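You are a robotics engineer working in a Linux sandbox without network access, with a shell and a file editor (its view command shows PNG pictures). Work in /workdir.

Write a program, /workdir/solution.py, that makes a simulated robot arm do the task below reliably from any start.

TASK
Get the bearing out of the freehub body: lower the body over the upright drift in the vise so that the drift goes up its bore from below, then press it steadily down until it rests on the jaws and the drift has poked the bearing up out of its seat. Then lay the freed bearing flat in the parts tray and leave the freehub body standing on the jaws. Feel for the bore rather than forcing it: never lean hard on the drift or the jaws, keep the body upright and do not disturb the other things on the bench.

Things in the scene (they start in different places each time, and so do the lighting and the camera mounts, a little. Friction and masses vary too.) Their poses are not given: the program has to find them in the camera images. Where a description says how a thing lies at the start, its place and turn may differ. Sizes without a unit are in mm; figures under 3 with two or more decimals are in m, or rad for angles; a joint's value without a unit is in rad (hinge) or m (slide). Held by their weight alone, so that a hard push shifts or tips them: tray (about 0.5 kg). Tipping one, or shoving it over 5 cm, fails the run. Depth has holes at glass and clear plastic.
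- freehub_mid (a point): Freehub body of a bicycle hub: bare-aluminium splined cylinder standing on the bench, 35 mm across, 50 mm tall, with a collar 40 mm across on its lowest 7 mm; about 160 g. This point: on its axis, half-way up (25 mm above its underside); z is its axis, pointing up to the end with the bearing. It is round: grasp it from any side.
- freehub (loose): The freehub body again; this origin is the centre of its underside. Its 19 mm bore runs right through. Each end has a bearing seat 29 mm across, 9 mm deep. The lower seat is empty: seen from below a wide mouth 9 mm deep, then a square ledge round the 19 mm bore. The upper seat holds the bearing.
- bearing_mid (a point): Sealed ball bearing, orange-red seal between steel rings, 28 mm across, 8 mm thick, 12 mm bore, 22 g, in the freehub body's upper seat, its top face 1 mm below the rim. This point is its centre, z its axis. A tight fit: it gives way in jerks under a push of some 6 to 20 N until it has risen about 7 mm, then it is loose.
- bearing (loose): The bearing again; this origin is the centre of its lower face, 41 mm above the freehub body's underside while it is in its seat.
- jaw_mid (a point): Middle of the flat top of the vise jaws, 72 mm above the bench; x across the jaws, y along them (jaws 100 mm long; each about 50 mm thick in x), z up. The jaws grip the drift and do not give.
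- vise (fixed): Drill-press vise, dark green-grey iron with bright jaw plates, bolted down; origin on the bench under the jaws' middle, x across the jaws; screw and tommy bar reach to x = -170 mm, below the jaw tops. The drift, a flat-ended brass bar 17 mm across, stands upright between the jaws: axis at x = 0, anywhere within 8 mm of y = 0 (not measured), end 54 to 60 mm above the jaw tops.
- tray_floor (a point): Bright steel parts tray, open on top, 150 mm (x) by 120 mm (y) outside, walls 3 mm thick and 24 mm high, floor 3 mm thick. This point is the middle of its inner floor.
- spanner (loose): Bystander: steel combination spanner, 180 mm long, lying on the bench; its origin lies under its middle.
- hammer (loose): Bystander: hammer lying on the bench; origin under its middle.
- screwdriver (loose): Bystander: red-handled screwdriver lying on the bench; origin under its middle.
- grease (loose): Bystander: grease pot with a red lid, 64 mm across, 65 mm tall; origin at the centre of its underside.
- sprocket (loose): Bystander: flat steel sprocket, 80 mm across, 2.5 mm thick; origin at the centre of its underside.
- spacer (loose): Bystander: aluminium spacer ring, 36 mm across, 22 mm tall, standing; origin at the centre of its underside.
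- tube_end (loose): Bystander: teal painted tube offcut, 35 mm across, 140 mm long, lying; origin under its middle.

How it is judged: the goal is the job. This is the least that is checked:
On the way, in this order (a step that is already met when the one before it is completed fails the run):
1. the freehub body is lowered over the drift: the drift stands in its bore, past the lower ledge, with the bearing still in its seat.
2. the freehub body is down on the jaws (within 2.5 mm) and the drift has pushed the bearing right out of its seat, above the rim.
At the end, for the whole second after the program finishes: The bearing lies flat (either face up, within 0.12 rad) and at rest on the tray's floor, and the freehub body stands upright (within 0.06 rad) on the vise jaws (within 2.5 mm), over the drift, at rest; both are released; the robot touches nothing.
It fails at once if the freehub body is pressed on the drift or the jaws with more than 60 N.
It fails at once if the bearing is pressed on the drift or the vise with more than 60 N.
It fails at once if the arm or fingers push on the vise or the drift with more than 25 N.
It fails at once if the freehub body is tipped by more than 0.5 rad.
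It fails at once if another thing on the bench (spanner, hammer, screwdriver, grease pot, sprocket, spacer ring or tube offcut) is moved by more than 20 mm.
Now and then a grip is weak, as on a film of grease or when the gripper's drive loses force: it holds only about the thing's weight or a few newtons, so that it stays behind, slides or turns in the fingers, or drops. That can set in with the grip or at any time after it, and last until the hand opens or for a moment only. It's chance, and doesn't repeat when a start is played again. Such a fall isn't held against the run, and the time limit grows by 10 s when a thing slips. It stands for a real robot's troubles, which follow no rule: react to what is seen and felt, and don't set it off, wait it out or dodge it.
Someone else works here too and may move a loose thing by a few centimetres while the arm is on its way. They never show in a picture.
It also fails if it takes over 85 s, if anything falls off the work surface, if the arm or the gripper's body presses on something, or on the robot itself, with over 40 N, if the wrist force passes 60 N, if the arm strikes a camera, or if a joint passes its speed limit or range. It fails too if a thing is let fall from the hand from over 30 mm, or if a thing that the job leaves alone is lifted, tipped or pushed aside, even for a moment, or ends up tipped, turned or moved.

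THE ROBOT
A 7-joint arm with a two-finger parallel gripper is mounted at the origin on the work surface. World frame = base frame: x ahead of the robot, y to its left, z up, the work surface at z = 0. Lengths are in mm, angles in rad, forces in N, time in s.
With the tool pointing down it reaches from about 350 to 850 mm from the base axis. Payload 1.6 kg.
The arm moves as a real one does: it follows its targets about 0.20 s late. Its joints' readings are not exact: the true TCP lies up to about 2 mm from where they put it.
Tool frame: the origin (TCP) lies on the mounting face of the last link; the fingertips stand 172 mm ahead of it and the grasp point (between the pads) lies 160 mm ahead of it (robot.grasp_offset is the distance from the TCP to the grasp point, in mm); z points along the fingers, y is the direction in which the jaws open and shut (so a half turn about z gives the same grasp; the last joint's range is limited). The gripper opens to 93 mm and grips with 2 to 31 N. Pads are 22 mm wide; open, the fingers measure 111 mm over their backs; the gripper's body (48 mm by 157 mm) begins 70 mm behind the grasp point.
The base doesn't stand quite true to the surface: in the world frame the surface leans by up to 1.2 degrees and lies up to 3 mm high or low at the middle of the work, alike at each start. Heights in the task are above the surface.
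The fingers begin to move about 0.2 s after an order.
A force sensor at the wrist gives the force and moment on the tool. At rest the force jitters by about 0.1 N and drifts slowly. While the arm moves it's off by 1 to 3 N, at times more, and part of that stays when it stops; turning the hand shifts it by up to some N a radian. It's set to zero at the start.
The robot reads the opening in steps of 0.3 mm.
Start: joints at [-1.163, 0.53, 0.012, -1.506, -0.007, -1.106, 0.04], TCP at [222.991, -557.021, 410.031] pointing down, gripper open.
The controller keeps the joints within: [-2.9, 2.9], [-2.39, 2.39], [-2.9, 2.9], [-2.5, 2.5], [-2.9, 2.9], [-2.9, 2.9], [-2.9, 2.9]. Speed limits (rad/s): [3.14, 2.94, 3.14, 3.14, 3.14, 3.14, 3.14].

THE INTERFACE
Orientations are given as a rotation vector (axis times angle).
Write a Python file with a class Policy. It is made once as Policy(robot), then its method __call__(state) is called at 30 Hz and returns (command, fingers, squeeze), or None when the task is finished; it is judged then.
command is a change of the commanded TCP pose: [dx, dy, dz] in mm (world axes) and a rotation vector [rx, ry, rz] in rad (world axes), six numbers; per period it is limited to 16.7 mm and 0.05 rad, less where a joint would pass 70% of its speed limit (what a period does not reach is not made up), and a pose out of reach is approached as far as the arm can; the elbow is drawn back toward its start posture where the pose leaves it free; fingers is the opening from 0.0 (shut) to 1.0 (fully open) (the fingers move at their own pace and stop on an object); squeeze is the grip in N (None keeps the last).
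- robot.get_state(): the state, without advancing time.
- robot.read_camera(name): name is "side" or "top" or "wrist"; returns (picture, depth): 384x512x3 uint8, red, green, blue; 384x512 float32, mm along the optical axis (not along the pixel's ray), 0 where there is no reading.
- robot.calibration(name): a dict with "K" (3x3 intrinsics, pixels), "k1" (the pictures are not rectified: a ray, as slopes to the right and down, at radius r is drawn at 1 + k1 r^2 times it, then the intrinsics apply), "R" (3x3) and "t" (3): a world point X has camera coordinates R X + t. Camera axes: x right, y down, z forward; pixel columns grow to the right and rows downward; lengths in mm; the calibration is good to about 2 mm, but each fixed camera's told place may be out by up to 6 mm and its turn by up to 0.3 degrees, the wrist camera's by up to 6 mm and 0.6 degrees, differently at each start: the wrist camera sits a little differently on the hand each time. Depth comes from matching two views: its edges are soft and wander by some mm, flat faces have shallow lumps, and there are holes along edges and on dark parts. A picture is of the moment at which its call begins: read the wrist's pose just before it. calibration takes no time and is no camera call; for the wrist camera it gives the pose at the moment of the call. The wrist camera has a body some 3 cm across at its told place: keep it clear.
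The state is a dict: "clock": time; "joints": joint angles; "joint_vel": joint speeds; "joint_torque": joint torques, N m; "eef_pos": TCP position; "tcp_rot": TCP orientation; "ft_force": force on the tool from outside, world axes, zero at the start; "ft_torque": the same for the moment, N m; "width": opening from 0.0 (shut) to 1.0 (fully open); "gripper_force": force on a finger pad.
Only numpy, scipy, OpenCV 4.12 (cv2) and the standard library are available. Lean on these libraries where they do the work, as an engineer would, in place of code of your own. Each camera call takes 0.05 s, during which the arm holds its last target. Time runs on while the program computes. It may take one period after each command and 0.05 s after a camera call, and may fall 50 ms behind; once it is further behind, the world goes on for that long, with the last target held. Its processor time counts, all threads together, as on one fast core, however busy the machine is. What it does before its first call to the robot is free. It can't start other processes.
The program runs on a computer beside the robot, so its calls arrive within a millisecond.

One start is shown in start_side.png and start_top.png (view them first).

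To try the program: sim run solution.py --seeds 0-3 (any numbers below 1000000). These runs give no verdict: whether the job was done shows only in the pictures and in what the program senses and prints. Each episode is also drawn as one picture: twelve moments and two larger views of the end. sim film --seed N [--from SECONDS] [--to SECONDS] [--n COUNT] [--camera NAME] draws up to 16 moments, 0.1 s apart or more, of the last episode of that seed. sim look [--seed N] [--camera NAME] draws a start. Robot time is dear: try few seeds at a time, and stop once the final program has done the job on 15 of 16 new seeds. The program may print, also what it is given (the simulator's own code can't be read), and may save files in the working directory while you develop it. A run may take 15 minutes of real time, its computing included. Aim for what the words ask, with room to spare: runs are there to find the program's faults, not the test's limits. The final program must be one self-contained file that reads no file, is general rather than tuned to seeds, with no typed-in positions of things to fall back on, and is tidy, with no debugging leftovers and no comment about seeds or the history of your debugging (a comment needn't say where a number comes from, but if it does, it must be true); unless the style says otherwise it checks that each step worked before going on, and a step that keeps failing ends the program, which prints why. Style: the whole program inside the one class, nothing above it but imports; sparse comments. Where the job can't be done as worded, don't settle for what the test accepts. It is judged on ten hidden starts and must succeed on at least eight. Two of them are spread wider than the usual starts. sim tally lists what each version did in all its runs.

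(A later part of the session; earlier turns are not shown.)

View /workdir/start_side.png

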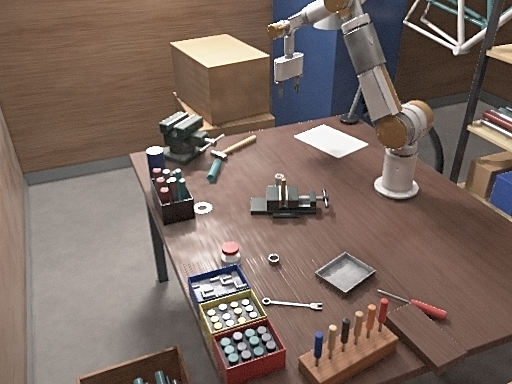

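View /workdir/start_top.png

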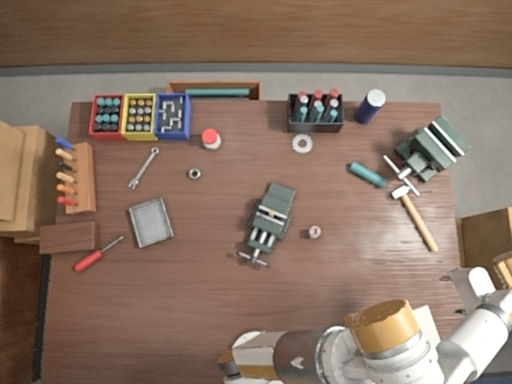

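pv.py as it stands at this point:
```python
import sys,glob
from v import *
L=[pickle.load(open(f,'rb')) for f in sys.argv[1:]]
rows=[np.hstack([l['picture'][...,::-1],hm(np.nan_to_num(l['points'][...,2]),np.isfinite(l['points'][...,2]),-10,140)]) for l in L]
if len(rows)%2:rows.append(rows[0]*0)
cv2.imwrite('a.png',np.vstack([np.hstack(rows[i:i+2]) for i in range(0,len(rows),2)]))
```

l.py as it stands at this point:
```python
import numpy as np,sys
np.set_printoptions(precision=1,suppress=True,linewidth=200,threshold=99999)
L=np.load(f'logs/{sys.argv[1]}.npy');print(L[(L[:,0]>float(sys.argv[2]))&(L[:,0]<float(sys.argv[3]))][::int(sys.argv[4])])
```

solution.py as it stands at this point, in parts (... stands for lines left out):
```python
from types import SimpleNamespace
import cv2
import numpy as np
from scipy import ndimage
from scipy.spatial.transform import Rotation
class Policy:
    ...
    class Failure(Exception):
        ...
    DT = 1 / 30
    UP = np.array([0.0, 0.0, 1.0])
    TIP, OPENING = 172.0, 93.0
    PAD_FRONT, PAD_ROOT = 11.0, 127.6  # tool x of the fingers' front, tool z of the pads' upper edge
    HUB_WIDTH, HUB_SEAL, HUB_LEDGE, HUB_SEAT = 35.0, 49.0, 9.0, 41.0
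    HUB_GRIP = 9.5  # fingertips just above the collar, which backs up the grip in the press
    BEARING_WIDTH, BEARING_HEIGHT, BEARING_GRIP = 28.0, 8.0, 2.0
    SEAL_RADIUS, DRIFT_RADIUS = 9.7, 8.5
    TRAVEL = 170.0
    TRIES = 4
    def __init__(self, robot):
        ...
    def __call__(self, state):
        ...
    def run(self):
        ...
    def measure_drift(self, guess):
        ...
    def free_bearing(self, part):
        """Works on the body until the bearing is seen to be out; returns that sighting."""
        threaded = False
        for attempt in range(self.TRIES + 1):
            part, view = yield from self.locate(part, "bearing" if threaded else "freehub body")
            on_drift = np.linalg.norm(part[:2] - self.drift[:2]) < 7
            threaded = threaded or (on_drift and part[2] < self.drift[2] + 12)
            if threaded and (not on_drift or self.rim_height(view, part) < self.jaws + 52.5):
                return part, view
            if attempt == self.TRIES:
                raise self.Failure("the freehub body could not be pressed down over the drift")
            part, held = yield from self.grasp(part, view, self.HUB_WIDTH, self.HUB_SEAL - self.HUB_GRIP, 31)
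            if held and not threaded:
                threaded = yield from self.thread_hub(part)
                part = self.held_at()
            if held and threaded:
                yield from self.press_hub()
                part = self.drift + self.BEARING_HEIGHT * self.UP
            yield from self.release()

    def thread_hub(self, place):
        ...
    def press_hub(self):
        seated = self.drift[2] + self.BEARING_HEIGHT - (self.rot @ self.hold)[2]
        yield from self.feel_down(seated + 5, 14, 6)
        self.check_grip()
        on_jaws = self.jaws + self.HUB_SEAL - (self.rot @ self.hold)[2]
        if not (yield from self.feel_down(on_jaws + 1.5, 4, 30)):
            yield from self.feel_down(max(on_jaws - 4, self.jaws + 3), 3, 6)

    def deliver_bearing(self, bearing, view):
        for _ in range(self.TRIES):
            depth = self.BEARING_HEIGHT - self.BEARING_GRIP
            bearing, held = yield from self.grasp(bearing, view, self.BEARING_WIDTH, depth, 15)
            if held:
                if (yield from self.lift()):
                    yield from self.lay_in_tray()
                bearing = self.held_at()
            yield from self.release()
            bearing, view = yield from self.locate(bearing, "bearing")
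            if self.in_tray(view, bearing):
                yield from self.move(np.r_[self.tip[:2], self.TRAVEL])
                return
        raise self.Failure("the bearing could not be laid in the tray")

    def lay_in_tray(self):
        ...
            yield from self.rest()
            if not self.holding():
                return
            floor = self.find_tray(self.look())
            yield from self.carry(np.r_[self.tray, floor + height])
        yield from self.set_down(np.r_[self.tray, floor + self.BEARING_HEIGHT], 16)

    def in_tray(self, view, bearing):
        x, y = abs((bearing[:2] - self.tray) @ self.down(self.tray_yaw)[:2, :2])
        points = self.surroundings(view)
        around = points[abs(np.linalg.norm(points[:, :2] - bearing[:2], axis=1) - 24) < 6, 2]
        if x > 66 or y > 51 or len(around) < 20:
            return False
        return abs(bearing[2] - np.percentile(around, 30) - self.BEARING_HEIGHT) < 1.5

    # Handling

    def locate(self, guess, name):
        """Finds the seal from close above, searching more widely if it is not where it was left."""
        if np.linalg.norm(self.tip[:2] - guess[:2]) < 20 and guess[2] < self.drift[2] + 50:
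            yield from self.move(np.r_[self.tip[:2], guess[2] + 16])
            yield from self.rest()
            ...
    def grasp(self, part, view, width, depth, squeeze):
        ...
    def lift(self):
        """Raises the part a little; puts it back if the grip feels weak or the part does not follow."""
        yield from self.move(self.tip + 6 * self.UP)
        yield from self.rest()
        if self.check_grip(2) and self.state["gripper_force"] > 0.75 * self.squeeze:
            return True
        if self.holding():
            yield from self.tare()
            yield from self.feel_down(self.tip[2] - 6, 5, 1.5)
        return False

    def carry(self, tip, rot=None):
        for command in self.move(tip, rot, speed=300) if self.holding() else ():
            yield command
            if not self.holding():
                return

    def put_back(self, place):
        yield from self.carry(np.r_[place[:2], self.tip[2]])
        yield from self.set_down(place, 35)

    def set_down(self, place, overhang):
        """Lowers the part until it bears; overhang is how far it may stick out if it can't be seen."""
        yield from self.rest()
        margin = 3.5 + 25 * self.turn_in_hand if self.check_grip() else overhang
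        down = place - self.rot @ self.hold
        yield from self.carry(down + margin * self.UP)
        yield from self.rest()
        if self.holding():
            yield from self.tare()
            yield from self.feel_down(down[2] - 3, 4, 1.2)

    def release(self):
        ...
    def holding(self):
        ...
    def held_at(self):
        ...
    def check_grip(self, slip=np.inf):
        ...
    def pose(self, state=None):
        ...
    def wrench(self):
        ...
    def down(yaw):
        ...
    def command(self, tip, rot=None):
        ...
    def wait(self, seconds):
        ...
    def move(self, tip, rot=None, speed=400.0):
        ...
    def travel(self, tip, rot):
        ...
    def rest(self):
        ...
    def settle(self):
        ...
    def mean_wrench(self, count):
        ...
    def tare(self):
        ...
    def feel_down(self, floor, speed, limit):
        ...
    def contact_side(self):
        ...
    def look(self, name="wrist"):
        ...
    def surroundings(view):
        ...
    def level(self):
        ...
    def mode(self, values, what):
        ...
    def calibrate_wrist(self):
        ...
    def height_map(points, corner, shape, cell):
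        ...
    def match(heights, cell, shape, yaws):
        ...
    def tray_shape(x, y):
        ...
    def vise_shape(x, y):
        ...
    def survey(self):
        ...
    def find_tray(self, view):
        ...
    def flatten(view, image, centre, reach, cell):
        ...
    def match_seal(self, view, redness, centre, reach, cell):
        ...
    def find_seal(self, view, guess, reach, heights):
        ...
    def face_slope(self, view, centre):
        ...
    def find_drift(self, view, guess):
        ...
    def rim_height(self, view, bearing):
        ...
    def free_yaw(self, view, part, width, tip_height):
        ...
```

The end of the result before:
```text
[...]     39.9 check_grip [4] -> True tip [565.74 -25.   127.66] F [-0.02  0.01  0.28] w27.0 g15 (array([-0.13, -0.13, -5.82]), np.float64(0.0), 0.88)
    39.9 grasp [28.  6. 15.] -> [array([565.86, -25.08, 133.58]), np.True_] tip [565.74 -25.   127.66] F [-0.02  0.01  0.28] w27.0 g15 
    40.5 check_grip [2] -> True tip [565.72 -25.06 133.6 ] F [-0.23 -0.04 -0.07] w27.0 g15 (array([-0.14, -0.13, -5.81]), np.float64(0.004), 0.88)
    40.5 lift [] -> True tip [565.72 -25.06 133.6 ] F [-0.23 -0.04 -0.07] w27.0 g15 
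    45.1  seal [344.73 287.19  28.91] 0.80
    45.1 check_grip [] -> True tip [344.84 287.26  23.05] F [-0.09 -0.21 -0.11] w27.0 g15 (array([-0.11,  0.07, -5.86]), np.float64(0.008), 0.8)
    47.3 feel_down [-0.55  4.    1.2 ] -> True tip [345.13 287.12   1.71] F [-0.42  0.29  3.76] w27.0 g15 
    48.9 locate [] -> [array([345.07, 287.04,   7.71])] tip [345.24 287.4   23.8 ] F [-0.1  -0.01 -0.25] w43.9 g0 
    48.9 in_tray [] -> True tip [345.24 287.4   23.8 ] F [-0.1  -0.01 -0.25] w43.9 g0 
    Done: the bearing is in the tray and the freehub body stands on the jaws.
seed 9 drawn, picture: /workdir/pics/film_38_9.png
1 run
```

```bash
cd /workdir; python3 pv.py logs/519_24_403_013.8.pkl logs/519_24_403_015.3.pkl logs/519_24_403_016.5.pkl logs/519_24_403_018.5.pkl; python3 l.py 474_-75_-207 18.4 24.5 5; sim film --seed 7 --from 12.6 --to 14.2 --n 16 --camera wrist
```

View /workdir/a.png

```text
[[ 18.4 472.4 -66.8 106.2 472.4 -66.7 109.2  -1.5  -0.2  -2.2 -14.   41.  -45.2  34.4  31. ]
 [ 18.6 472.4 -66.8 103.9 472.4 -66.7 106.9  -1.4  -0.1  -2.5   3.8  45.8 -40.2  34.7   2. ]
 [ 18.8 472.4 -66.8 101.6 472.4 -66.7 104.6  -1.6  -0.3  -2.4  -2.8  35.4 -45.4  34.7   2. ]
 [ 18.9 472.4 -66.8  99.2 472.4 -66.9 102.3  -2.    0.    1.7  39.8  89.1 -45.8  34.7   2. ]
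 [ 19.1 472.4 -66.8  97.6 472.9 -67.1  99.8  -1.9   0.4   3.8  96.5  55.  -42.2  34.7   2. ]
 [ 19.3 472.4 -66.8  96.9 472.8 -67.1  98.1  -1.2   0.4   3.7  82.  -28.  -30.8  34.7   2. ]
 [ 19.5 472.4 -66.8  96.2 472.7 -67.1  97.3  -0.9   0.2   3.9  19.8 -41.  -47.   34.7   2. ]
 [ 19.6 472.4 -66.8  95.6 472.6 -67.1  96.5  -1.    0.4   3.9  60.5 -63.2 -34.3  34.7   2. ]
 [ 19.8 472.4 -66.8  94.9 472.4 -67.1  95.8  -0.9   0.5   3.8  93.7 -52.4 -39.   34.7   2. ]
 [ 20.  472.4 -66.8  94.2 472.3 -67.2  95.   -1.2   0.9   4.1 139.5 -26.1 -50.7  34.7   2. ]
 [ 20.1 472.4 -66.8  93.6 472.2 -67.2  94.4  -1.2   1.1   4.1 137.9   3.1 -43.8  34.7   2. ]
 [ 20.3 472.4 -66.8  92.9 472.2 -67.3  93.7  -1.6   0.9   3.8 140.5  21.5 -37.   34.7   2. ]
 [ 20.5 472.4 -66.8  92.2 472.2 -67.3  93.   -1.6   0.6   4.   96.6  55.9 -47.3  34.7   2. ]
 [ 20.6 472.4 -66.8  91.6 472.2 -67.3  92.4  -1.8   0.1   4.   25.3  60.3 -31.7  34.7   2.1]
 [ 20.8 472.4 -66.8  90.9 472.2 -67.2  91.6  -1.4  -0.4   3.3   7.1   1.4 -39.4  34.7   2.4]
 [ 21.  472.4 -66.8  90.2 472.1 -67.1  90.9  -1.3  -0.4   1.5 -24.6 -22.3 -40.7  34.7   2.4]
 [ 21.1 472.4 -66.8  89.6 472.1 -67.1  90.4  -1.5  -0.5   1.4 -55.6  43.  -37.1  34.7   2.4]
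 [ 21.3 472.4 -66.8  88.9 471.9 -66.9  89.4  -1.4  -0.1  -2.3   5.7  40.5 -52.6  34.7   2. ]
 [ 21.5 472.4 -66.8  88.2 471.8 -66.9  88.6  -1.6  -0.1  -1.9  -9.1  49.8 -44.5  34.7   2. ]
 [ 21.6 472.4 -66.8  87.6 472.  -66.9  88.2  -1.7  -0.2  -2.   -8.2  58.  -33.   34.7   2. ]
 [ 21.8 472.4 -66.8  86.9 472.2 -66.9  87.6  -1.6  -0.1  -1.9  -5.   44.4 -32.   34.7   2. ]
 [ 22.  472.4 -66.8  86.2 472.3 -66.9  86.9  -1.9  -0.3  -1.9   6.5 147.9 -33.2  34.7   2. ]
 [ 22.1 472.4 -66.8  85.6 472.4 -67.   86.3  -3.   -0.3  -1.6  11.3 293.1 -48.   34.7   2. ]
 [ 22.3 472.4 -66.8  84.9 472.7 -67.   85.8  -3.1  -0.1  -1.9   0.6 330.5 -46.7  34.7   2. ]
 [ 22.5 472.3 -66.8  84.4 472.8 -67.   85.1  -3.2  -0.   -1.9   3.7 313.9 -38.8  34.7   2. ]
 [ 22.6 472.3 -66.8  83.9 472.8 -66.9  84.5  -3.1   0.1  -1.9  12.2 311.1 -36.7  34.7   2. ]
 [ 22.8 472.3 -66.8  83.4 472.8 -67.   84.   -3.1  -0.   -2.1  20.2 303.  -51.6  34.7   2. ]
 [ 23.  472.3 -66.8  82.9 472.7 -66.9  83.5  -3.1   0.1  -1.8  14.5 284.  -41.8  34.7   2. ]
 [ 23.1 472.3 -66.8  82.4 472.8 -66.9  83.   -3.1  -0.1  -2.   10.1 275.4 -35.   34.7   2. ]
 [ 23.3 472.3 -66.8  81.9 472.8 -66.9  82.5  -2.8  -0.4  -1.8   8.9 257.4 -45.2  34.7   2. ]
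 [ 23.5 472.3 -66.8  81.4 472.7 -66.9  82.   -2.5  -0.   -1.9  -9.4 216.9 -46.   34.7   2. ]
 [ 23.6 472.3 -66.8  80.9 472.7 -66.9  81.6  -2.2  -0.3  -1.9  -4.7 154.5 -42.2  34.7   2. ]
 [ 23.8 472.3 -66.8  80.4 472.7 -66.9  81.1  -2.   -0.1  -1.8 -10.9  75.4 -45.7  34.7   2. ]
 [ 24.  472.3 -66.8  79.9 472.6 -66.9  80.6  -1.5  -0.3  -2.1  -4.2  42.1 -33.4  34.7   2. ]
 [ 24.1 472.3 -66.8  79.6 472.3 -66.9  80.1  -1.7  -0.2  -2.1   0.3  40.9 -34.6  34.4  31. ]
 [ 24.3 472.3 -66.8  79.6 472.2 -66.8  79.7  -1.5  -0.2  -2.1   0.2  34.5 -27.2  34.4  31. ]
 [ 24.5 472.3 -66.8  79.6 472.2 -66.9  79.7  -1.3  -0.4   0.1  -5.1  36.8 -39.9  38.1   0. ]]
picture: /workdir/pics/part_0_7.png
```

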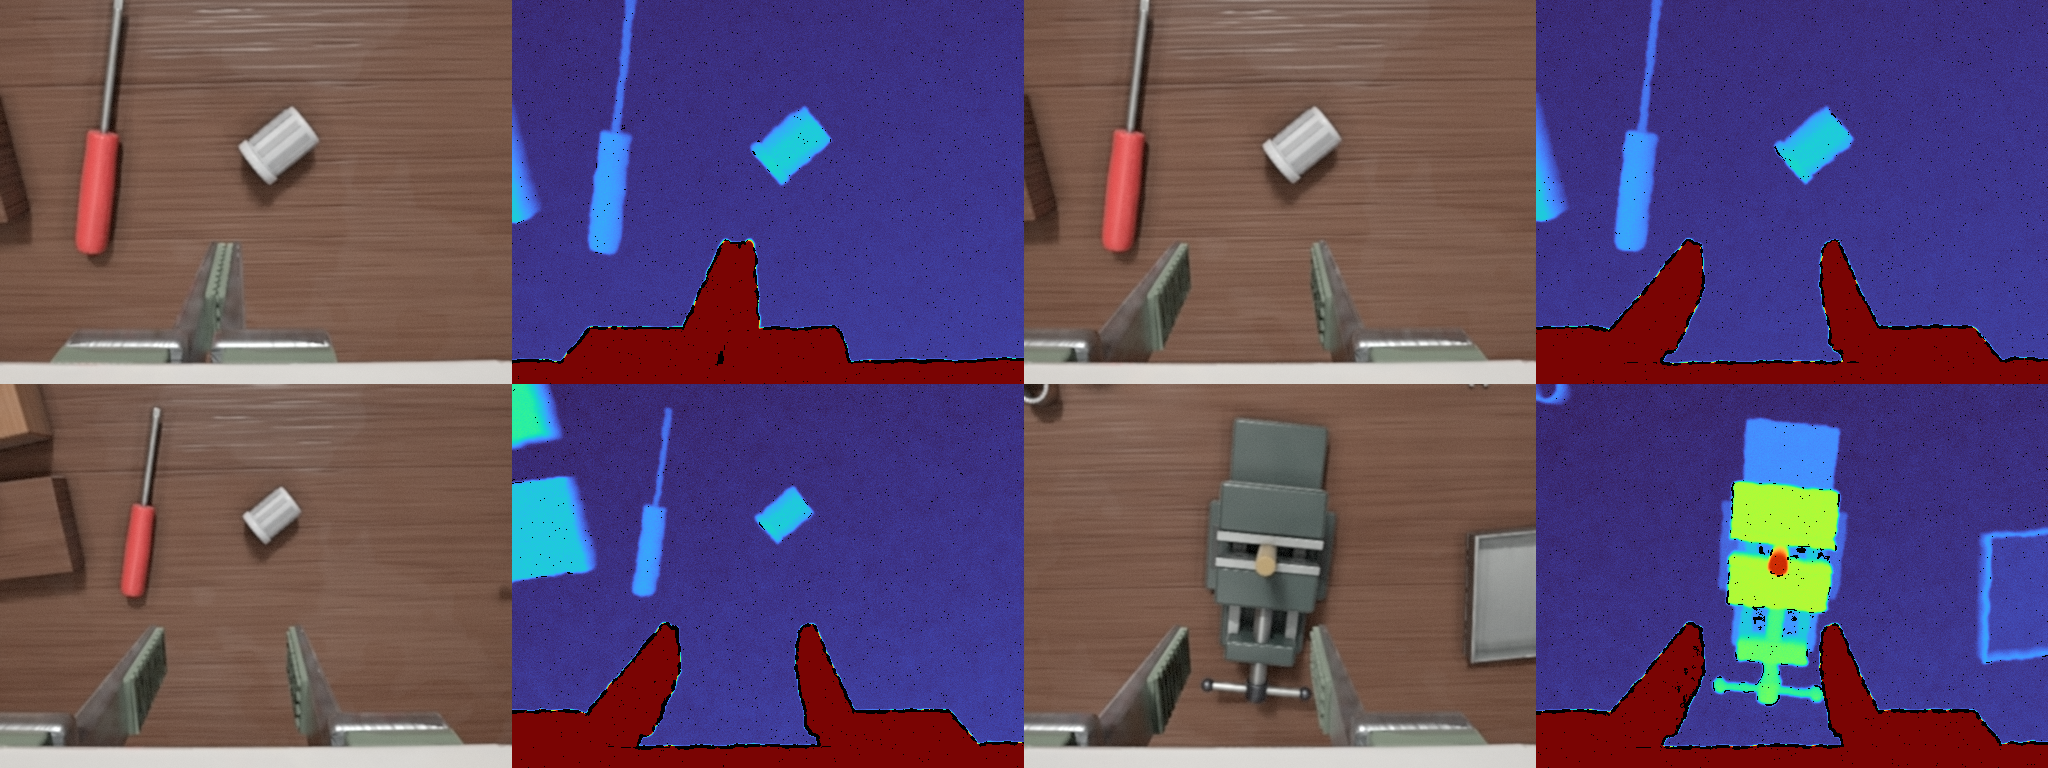

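```bash
cd /workdir; python3 - <<'E'
s=open('solution.py').read()
a=s.index('    def in_tray(');b=s.index('    # Handling')
s=s[:a]+'''    def lies_in_tray(self, bearing):
        """Withdraws over the tray and checks that the bearing is flat on its floor."""
        if np.linalg.norm(bearing[:2] - self.tray) > 130:
            return False
        yield from self.travel(np.r_[self.tray, 120], self.down(0))
        yield from self.rest()
        floor = self.find_tray(self.look())
        x, y = abs((bearing[:2] - self.tray) @ self.down(self.tray_yaw)[:2, :2])
        return x < 66 and y < 51 and abs(bearing[2] - floor - self.BEARING_HEIGHT) < 1.8

'''+s[b:]
s=s.replace('''            if self.in_tray(view, bearing):
                yield from self.move(np.r_[self.tip[:2], self.TRAVEL])
                return
''','''            if (yield from self.lies_in_tray(bearing)):
                return
            print("The bearing is not flat in the tray yet.")
''')
s=s.replace('''                raise self.Failure("the freehub body could not be pressed down over the drift")
''','''                raise self.Failure("the freehub body could not be pressed down over the drift")
            if attempt:
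                print("The freehub body is not down on the jaws yet.")
''')
s=s.replace("max(on_jaws - 4, self.jaws + 3), 3, 6","self.jaws + 4, 3, 6")
s=s.replace('''        for command in self.move(tip, rot, speed=300) if self.holding() else ():
            yield command
            if not self.holding():
                return
''','''        """Moves for as long as the part stays between the fingers."""
        steps = self.move(tip, rot, speed=300)
        while self.holding() and (command := next(steps, None)) is not None:
            yield command
''')
s=s.replace('''        yield from self.carry(np.r_[place[:2], self.tip[2]])
        yield from self.set_down(place, 35)
''','''        if self.holding():
            yield from self.carry(np.r_[place[:2], self.tip[2]])
            yield from self.set_down(place, 35)
''')
open('solution.py','w').write(s)
s=open('dbg.py').read().replace(' in_tray ',' lies_in_tray ');open('dbg.py','w').write(s)
E
sed -n 1,345p solution.py
```

```text
from types import SimpleNamespace

import cv2
import numpy as np
from scipy import ndimage
from scipy.spatial.transform import Rotation


class Policy:
    """Presses the bearing out of the freehub body over the drift and lays it in the tray.

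    Positions are in mm in a frame levelled to the bench; the hand is steered by its fingertips.
    A part's place is the centre of the bearing's upper face, found by its red seal.
    """

    class Failure(Exception):
        pass

    DT = 1 / 30
    UP = np.array([0.0, 0.0, 1.0])
    TIP, OPENING = 172.0, 93.0
    PAD_FRONT, PAD_ROOT = 11.0, 127.6  # tool x of the fingers' front, tool z of the pads' upper edge
    HUB_WIDTH, HUB_SEAL, HUB_LEDGE, HUB_SEAT = 35.0, 49.0, 9.0, 41.0
    HUB_GRIP = 9.5  # fingertips just above the collar, which backs up the grip in the press
    BEARING_WIDTH, BEARING_HEIGHT, BEARING_GRIP = 28.0, 8.0, 2.0
    SEAL_RADIUS, DRIFT_RADIUS = 9.7, 8.5
    TRAVEL = 170.0
    TRIES = 4

    def __init__(self, robot):
        self.robot = robot
        self.rays = {}
        self.axes, self.origin = np.eye(3), np.zeros(3)
        self.camera_shift = np.zeros(3)
        self.gap, self.squeeze = self.OPENING, 31.0
        self.steps = self.run()

    def __call__(self, state):
        self.state = state
        try:
            return next(self.steps), self.gap / self.OPENING, self.squeeze
        except StopIteration:
            print("Done: the bearing is in the tray and the freehub body stands on the jaws.")
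        except self.Failure as reason:
            print(f"Stopped: {reason}.")
        return None

    # The job

    def run(self):
        self.level()
        self.calibrate_wrist()
        self.tip, self.rot = self.pose()
        drift, hub, self.tray = self.survey()
        yield from self.measure_drift(drift)
        bearing, view = yield from self.free_bearing(hub)
        yield from self.deliver_bearing(bearing, view)

    def measure_drift(self, guess):
        yield from self.travel(np.r_[guess, self.TRAVEL], self.down(0))
        yield from self.rest()
        self.drift, self.jaws = self.find_drift(self.look(), guess)
        yield from self.move(self.drift - 18 * self.UP)
        yield from self.rest()
        self.drift, self.jaws = self.find_drift(self.look(), self.drift[:2])

    def free_bearing(self, part):
        """Works on the body until the bearing is seen to be out; returns that sighting."""
        threaded = False
        for attempt in range(self.TRIES + 1):
            part, view = yield from self.locate(part, "bearing" if threaded else "freehub body")
            on_drift = np.linalg.norm(part[:2] - self.drift[:2]) < 7
            threaded = threaded or (on_drift and part[2] < self.drift[2] + 12)
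            if threaded and (not on_drift or self.rim_height(view, part) < self.jaws + 52.5):
                return part, view
            if attempt == self.TRIES:
                raise self.Failure("the freehub body could not be pressed down over the drift")
            if attempt:
                print("The freehub body is not down on the jaws yet.")
            part, held = yield from self.grasp(part, view, self.HUB_WIDTH, self.HUB_SEAL - self.HUB_GRIP, 31)
            if held and not threaded:
                threaded = yield from self.thread_hub(part)
                part = self.held_at()
            if held and threaded:
                yield from self.press_hub()
                part = self.drift + self.BEARING_HEIGHT * self.UP
            yield from self.release()

    def thread_hub(self, place):
        """Carries the body to the drift and feels past the ledge; if false, the hand may be opened."""
        if not (yield from self.lift()):
            return False
        clear = self.drift[2] + self.HUB_GRIP + 32
        yield from self.carry(np.r_[self.tip[:2], clear])
        yield from self.carry(np.r_[self.drift[:2], clear], self.down(0))
        yield from self.rest()
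        if not self.check_grip() or self.turn_in_hand > 0.06:
            yield from self.put_back(place)
            return False
        aim = self.drift + self.HUB_SEAL * self.UP
        yield from self.move(aim + 3 * self.UP - self.rot @ self.hold)
        yield from self.settle()
        yield from self.tare()
        for _ in range(12):
            ledge = (aim - self.rot @ self.hold)[2] - self.HUB_LEDGE
            blocked = (yield from self.feel_down(ledge + 3, 8, 3)) or (yield from self.feel_down(ledge - 4, 3.5, 2))
            if not self.check_grip():
                return False
            if self.held_at()[2] < aim[2] - self.HUB_LEDGE - 2.5:
                return True
            if not blocked:
                return False
            side = yield from self.contact_side()
            if side is not None:
                yield from self.move(np.r_[self.tip[:2], self.pose()[0][2] + 1.5])
                yield from self.move(self.tip + np.r_[1.2 * side, 0])
                yield from self.wait(0.3)
        raise self.Failure("the drift did not find the bore")

    def press_hub(self):
        seated = self.drift[2] + self.BEARING_HEIGHT - (self.rot @ self.hold)[2]
        yield from self.feel_down(seated + 5, 14, 6)
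        self.check_grip()
        on_jaws = self.jaws + self.HUB_SEAL - (self.rot @ self.hold)[2]
        if not (yield from self.feel_down(on_jaws + 1.5, 4, 30)):
            yield from self.feel_down(self.jaws + 4, 3, 6)

    def deliver_bearing(self, bearing, view):
        for _ in range(self.TRIES):
            depth = self.BEARING_HEIGHT - self.BEARING_GRIP
            bearing, held = yield from self.grasp(bearing, view, self.BEARING_WIDTH, depth, 15)
            if held:
                if (yield from self.lift()):
                    yield from self.lay_in_tray()
                bearing = self.held_at()
            yield from self.release()
            bearing, view = yield from self.locate(bearing, "bearing")
            if (yield from self.lies_in_tray(bearing)):
                return
            print("The bearing is not flat in the tray yet.")
        raise self.Failure("the bearing could not be laid in the tray")

    def lay_in_tray(self):
        clear = self.drift[2] + 20
        yield from self.carry(np.r_[self.tip[:2], clear])
        yield from self.carry(np.r_[self.tray, clear], self.down(0))
        for height in (75, 22):
            yield from self.rest()
            if not self.holding():
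                return
            floor = self.find_tray(self.look())
            yield from self.carry(np.r_[self.tray, floor + height])
        yield from self.set_down(np.r_[self.tray, floor + self.BEARING_HEIGHT], 16)

    def lies_in_tray(self, bearing):
        """Withdraws over the tray and checks that the bearing is flat on its floor."""
        if np.linalg.norm(bearing[:2] - self.tray) > 130:
            return False
        yield from self.travel(np.r_[self.tray, 120], self.down(0))
        yield from self.rest()
        floor = self.find_tray(self.look())
        x, y = abs((bearing[:2] - self.tray) @ self.down(self.tray_yaw)[:2, :2])
        return x < 66 and y < 51 and abs(bearing[2] - floor - self.BEARING_HEIGHT) < 1.8

    # Handling

    def locate(self, guess, name):
        """Finds the seal from close above, searching more widely if it is not where it was left."""
        if np.linalg.norm(self.tip[:2] - guess[:2]) < 20 and guess[2] < self.drift[2] + 50:
            yield from self.move(np.r_[self.tip[:2], guess[2] + 16])
            yield from self.rest()
            view = self.look()
            part = self.find_seal(view, guess, 20, [guess[2], guess[2] - 25])
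            if part is not None:
                return part, view
        here = guess[:2]
        spots = [(here, self.TRAVEL), (here, 280), (self.drift[:2], 280), (self.tray, 280)]
        spots += [(here + step, 280) for step in ([0, 180], [150, 0], [0, -180], [-120, 0])]
        for spot, height in spots:
            spot = spot * np.clip(np.linalg.norm(spot), 370, 760) / np.linalg.norm(spot)
            yield from self.travel(np.r_[spot, height], self.down(0))
            yield from self.rest()
            view = self.look()
            part = self.find_seal(view, spot, height, [10, 49, 80, 130])
            if part is not None:
                return part, view
        raise self.Failure(f"the {name} is not to be seen face up anywhere near where it was")

    def grasp(self, part, view, width, depth, squeeze):
        """Grips the part with the fingertips depth below its seal; returns its place and whether it is held."""
        self.gap, self.squeeze, self.part_width = width + 24, squeeze, width
        rot = self.down(self.free_yaw(view, part, width, part[2] - depth))
        for _ in range(self.TRIES):
            yield from self.travel(part + 16 * self.UP, rot)
            yield from self.rest()
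            seen = self.find_seal(self.look(), part, 60, [part[2]])
            if seen is None:
                return part, False
            shift, part = np.linalg.norm(seen - part), seen
            if shift < 5:
                break
        yield from self.move(part + (4 - depth) * self.UP, speed=90)
        yield from self.rest()
        seen = self.find_seal(self.look(), part, 15, [part[2]])
        if seen is None or np.linalg.norm(seen - part) > 5:
            return part, False
        yield from self.move(np.r_[seen[:2], self.tip[2]])
        yield from self.tare()
        if (yield from self.feel_down(seen[2] - depth + 1.5, 7, 3)):
            return seen, False
        yield from self.move(seen - depth * self.UP)
        yield from self.settle()
        yield from self.tare()
        for self.gap in np.linspace(self.gap, width - 3, 8):
            yield np.zeros(6)
        self.gap = 0.0
        yield from self.wait(0.45)
        tip, rot = self.pose()
        self.hold, self.first_slope = (seen - tip) @ rot, None
        return seen, self.check_grip(4)

    def lift(self):
        """Raises the part a little; puts it back if the grip feels weak or the part does not follow."""
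        yield from self.move(self.tip + 6 * self.UP)
        yield from self.rest()
        if self.check_grip(2) and self.state["gripper_force"] > 0.75 * self.squeeze:
            return True
        if self.holding():
            yield from self.tare()
            yield from self.feel_down(self.tip[2] - 6, 5, 1.5)
        return False

    def carry(self, tip, rot=None):
        """Moves for as long as the part stays between the fingers."""
        steps = self.move(tip, rot, speed=300)
        while self.holding() and (command := next(steps, None)) is not None:
            yield command

    def put_back(self, place):
        if self.holding():
            yield from self.carry(np.r_[place[:2], self.tip[2]])
            yield from self.set_down(place, 35)

    def set_down(self, place, overhang):
        """Lowers the part until it bears; overhang is how far it may stick out if it can't be seen."""
        yield from self.rest()
        margin = 3.5 + 25 * self.turn_in_hand if self.check_grip() else overhang
        down = place - self.rot @ self.hold
        yield from self.carry(down + margin * self.UP)
        yield from self.rest()
        if self.holding():
            yield from self.tare()
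            yield from self.feel_down(down[2] - 3, 4, 1.2)

    def release(self):
        """Takes the load off first, so that the fingers drag nothing as they open."""
        if self.gap > 0:
            return
        if self.holding():
            for _ in range(45):
                if (self.wrench() - self.zero)[0, 2] < 3 and self.pose()[0][2] - self.tip[2] < 0.6:
                    break
                yield self.command(self.tip + 0.1 * self.UP)
            for self.gap in self.state["width"] * self.OPENING + np.linspace(0.5, 5, 6):
                yield np.zeros(6)
        self.gap = self.part_width + 16
        yield from self.wait(0.35)

    def holding(self):
        return abs(self.state["width"] * self.OPENING - self.part_width) < 3

    def held_at(self):
        tip, rot = self.pose()
        return tip + rot @ self.hold

    def check_grip(self, slip=np.inf):
        """Measures how the part sits in the hand; false if it is gone or has slid by more than slip."""
        view = self.look()
        expected = view.tip + view.rot @ self.hold
        seen = self.find_seal(view, expected, 12, expected[2] - np.array([0, 15, 30]))
        if seen is None or not self.holding():
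            return False
        self.hold = (seen - view.tip) @ view.rot
        slope = self.face_slope(view, seen) @ view.rot[:2, :2]
        self.first_slope = slope if self.first_slope is None else self.first_slope
        self.turn_in_hand = np.linalg.norm(slope - self.first_slope)
        return np.linalg.norm(seen - expected) < slip

    # Motion and touch

    def pose(self, state=None):
        state = state or self.state
        rot = self.axes.T @ Rotation.from_rotvec(state["tcp_rot"]).as_matrix()
        return (state["eef_pos"] - self.origin) @ self.axes + self.TIP * rot[:, 2], rot

    def wrench(self):
        return np.array([self.state["ft_force"], self.state["ft_torque"] * 1000]) @ self.axes

    @staticmethod
    def down(yaw):
        c, s = np.cos(yaw), np.sin(yaw)
        return np.array([[c, s, 0], [s, -c, 0], [0, 0, -1.0]])

    def command(self, tip, rot=None):
        rot = self.rot if rot is None else rot
        shift = tip - self.tip - self.TIP * (rot[:, 2] - self.rot[:, 2])
        turn = Rotation.from_matrix(rot @ self.rot.T).as_rotvec()
        self.tip, self.rot = np.array(tip, float), rot
        return np.r_[self.axes @ shift, self.axes @ turn]

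    def wait(self, seconds):
        for _ in range(round(seconds / self.DT)):
            yield np.zeros(6)

    def move(self, tip, rot=None, speed=400.0):
        start, first = self.tip, self.rot
        turn = Rotation.from_matrix((first if rot is None else rot) @ first.T).as_rotvec()
        way = np.linalg.norm(tip - start)
        seconds = max(np.pi / 2 * max(way / speed, np.linalg.norm(turn) / 1.2), np.sqrt(way / 200))
        count = int(seconds / self.DT) + 1
        for s in (1 - np.cos(np.pi * np.arange(1, count + 1) / count)) / 2:
            yield self.command(start + s * (tip - start), Rotation.from_rotvec(s * turn).as_matrix() @ first)

    def travel(self, tip, rot):
        """Moves by way of a safe height unless the goal is straight above or below."""
        turned = not np.allclose(rot, self.rot, atol=0.05)
        if np.linalg.norm(tip[:2] - self.tip[:2]) > 8 or turned:
            near = np.linalg.norm(tip[:2] - self.tip[:2]) < 50 and not turned
            height = tip[2] if near else max(tip[2], self.TRAVEL)
            if self.tip[2] < height:
                yield from self.move(np.r_[self.tip[:2], height])
            yield from self.move(np.r_[tip[:2], max(height, min(self.tip[2], self.TRAVEL))], rot)
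        yield from self.move(tip, rot)

    def rest(self):
        """Waits out the lag; if the arm fell short of its target, goes on from where it is."""
        yield from self.wait(0.33)
        if np.linalg.norm(self.pose()[0] - self.tip) > 6:
            yield from self.wait(0.3)
            self.tip, self.rot = self.pose()

    def settle(self):
        """Waits out the lag, then trims away what joint friction leaves of the error."""
        yield from self.wait(0.25)
        for _ in range(15):
```

```bash
cd /workdir; python3 - <<'E'
s=open('solution.py').read()
def rep(a,b):
    global s
    assert s.count(a)==1,a
    s=s.replace(a,b)
rep("HUB_WIDTH, HUB_SEAL, HUB_LEDGE, HUB_SEAT = 35.0, 49.0, 9.0, 41.0","HUB_WIDTH, HUB_SEAL, HUB_LEDGE = 35.0, 49.0, 9.0")
rep("self.tip + 6 * self.UP","self.tip + 4 * self.UP");rep("self.tip[2] - 6, 5, 1.5","self.tip[2] - 4, 5, 1.5")
rep("self.jaws + 4, 3, 6","max(on_jaws - 10, self.jaws + 4), 3, 6")
rep("        clear = self.drift[2] + self.HUB_GRIP + 32\n","        clear, rot = self.drift[2] + self.HUB_GRIP + 32, self.rot\n")
rep("yield from self.put_back(place)","yield from self.put_back(place, rot)")
rep("def put_back(self, place):","def put_back(self, place, rot):")
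rep("np.r_[place[:2], self.tip[2]])","np.r_[place[:2], self.tip[2]], rot)")
rep('''        for self.gap in np.linspace(self.gap, width - 3, 8):
            yield np.zeros(6)
''','''        yield from self.ease_fingers(self.gap, width - 3, 8)
''')
rep('''            for self.gap in self.state["width"] * self.OPENING + np.linspace(0.5, 5, 6):
                yield np.zeros(6)
''','''            width = self.state["width"] * self.OPENING
            yield from self.ease_fingers(width + 0.5, width + 5, 6)
''')
rep('''    def holding(self):''','''    def ease_fingers(self, start, end, periods):
        for gap in np.linspace(start, end, periods):
            self.gap = gap
            yield np.zeros(6)

    def holding(self):''')
open('solution.py','w').write(s)
E
sim run solution.py --seeds 100-107
```

```text
seed 100: ran (42.72 s)
  peaks (forces smoothed over 0.04 s; joint_speed as a share of its limit): {'wrist_N': 7.62, 'joint_speed': 0.2}
  printed:
    Done: the bearing is in the tray and the freehub body stands on the jaws.
seed 101: ran (40.95 s)
  peaks (forces smoothed over 0.04 s; joint_speed as a share of its limit): {'wrist_N': 7.21, 'joint_speed': 0.19}
  printed:
    Done: the bearing is in the tray and the freehub body stands on the jaws.
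seed 102: ran (42.98 s)
  peaks (forces smoothed over 0.04 s; joint_speed as a share of its limit): {'wrist_N': 9.67, 'joint_speed': 0.22}; upsets: ['tray was moved 26 mm at 33.3 s']
  printed:
    Done: the bearing is in the tray and the freehub body stands on the jaws.
seed 103: ran (42.4 s, 0.08 s of it while the program computed)
  peaks (forces smoothed over 0.04 s; joint_speed as a share of its limit): {'wrist_N': 9.47, 'joint_speed': 0.21}; upsets: ['tray was moved 18 mm at 1.5 s']
  printed:
    Done: the bearing is in the tray and the freehub body stands on the jaws.
seed 104: ran (51.46 s, 0.06 s of it while the program computed)
  peaks (forces smoothed over 0.04 s; joint_speed as a share of its limit): {'wrist_N': 8.98, 'joint_speed': 0.2}
  printed:
    The bearing is not flat in the tray yet.
    Done: the bearing is in the tray and the freehub body stands on the jaws.
seed 105: ran (41.38 s, 0.07 s of it while the program computed)
  peaks (forces smoothed over 0.04 s; joint_speed as a share of its limit): {'wrist_N': 8.11, 'joint_speed': 0.2}; upsets: ['tray was moved 29 mm at 32.7 s']
  printed:
    Done: the bearing is in the tray and the freehub body stands on the jaws.
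seed 106: ran (42.47 s, 0.05 s of it while the program computed)
  peaks (forces smoothed over 0.04 s; joint_speed as a share of its limit): {'wrist_N': 8.53, 'joint_speed': 0.22}
  printed:
    Done: the bearing is in the tray and the freehub body stands on the jaws.
seed 107: ran (41.26 s, 0.07 s of it while the program computed)
  peaks (forces smoothed over 0.04 s; joint_speed as a share of its limit): {'wrist_N': 8.13, 'joint_speed': 0.22}
  printed:
    Done: the bearing is in the tray and the freehub body stands on the jaws.
seed 100 drawn, picture: /workdir/pics/film_46_100.png
seed 101 drawn, picture: /workdir/pics/film_46_101.png
seed 102 drawn, picture: /workdir/pics/film_46_102.png
seed 103 drawn, picture: /workdir/pics/film_46_103.png
seed 104 drawn, picture: /workdir/pics/film_46_104.png
seed 105 drawn, picture: /workdir/pics/film_46_105.png
seed 106 drawn, picture: /workdir/pics/film_46_106.png
seed 107 drawn, picture: /workdir/pics/film_46_107.png
8 run
```

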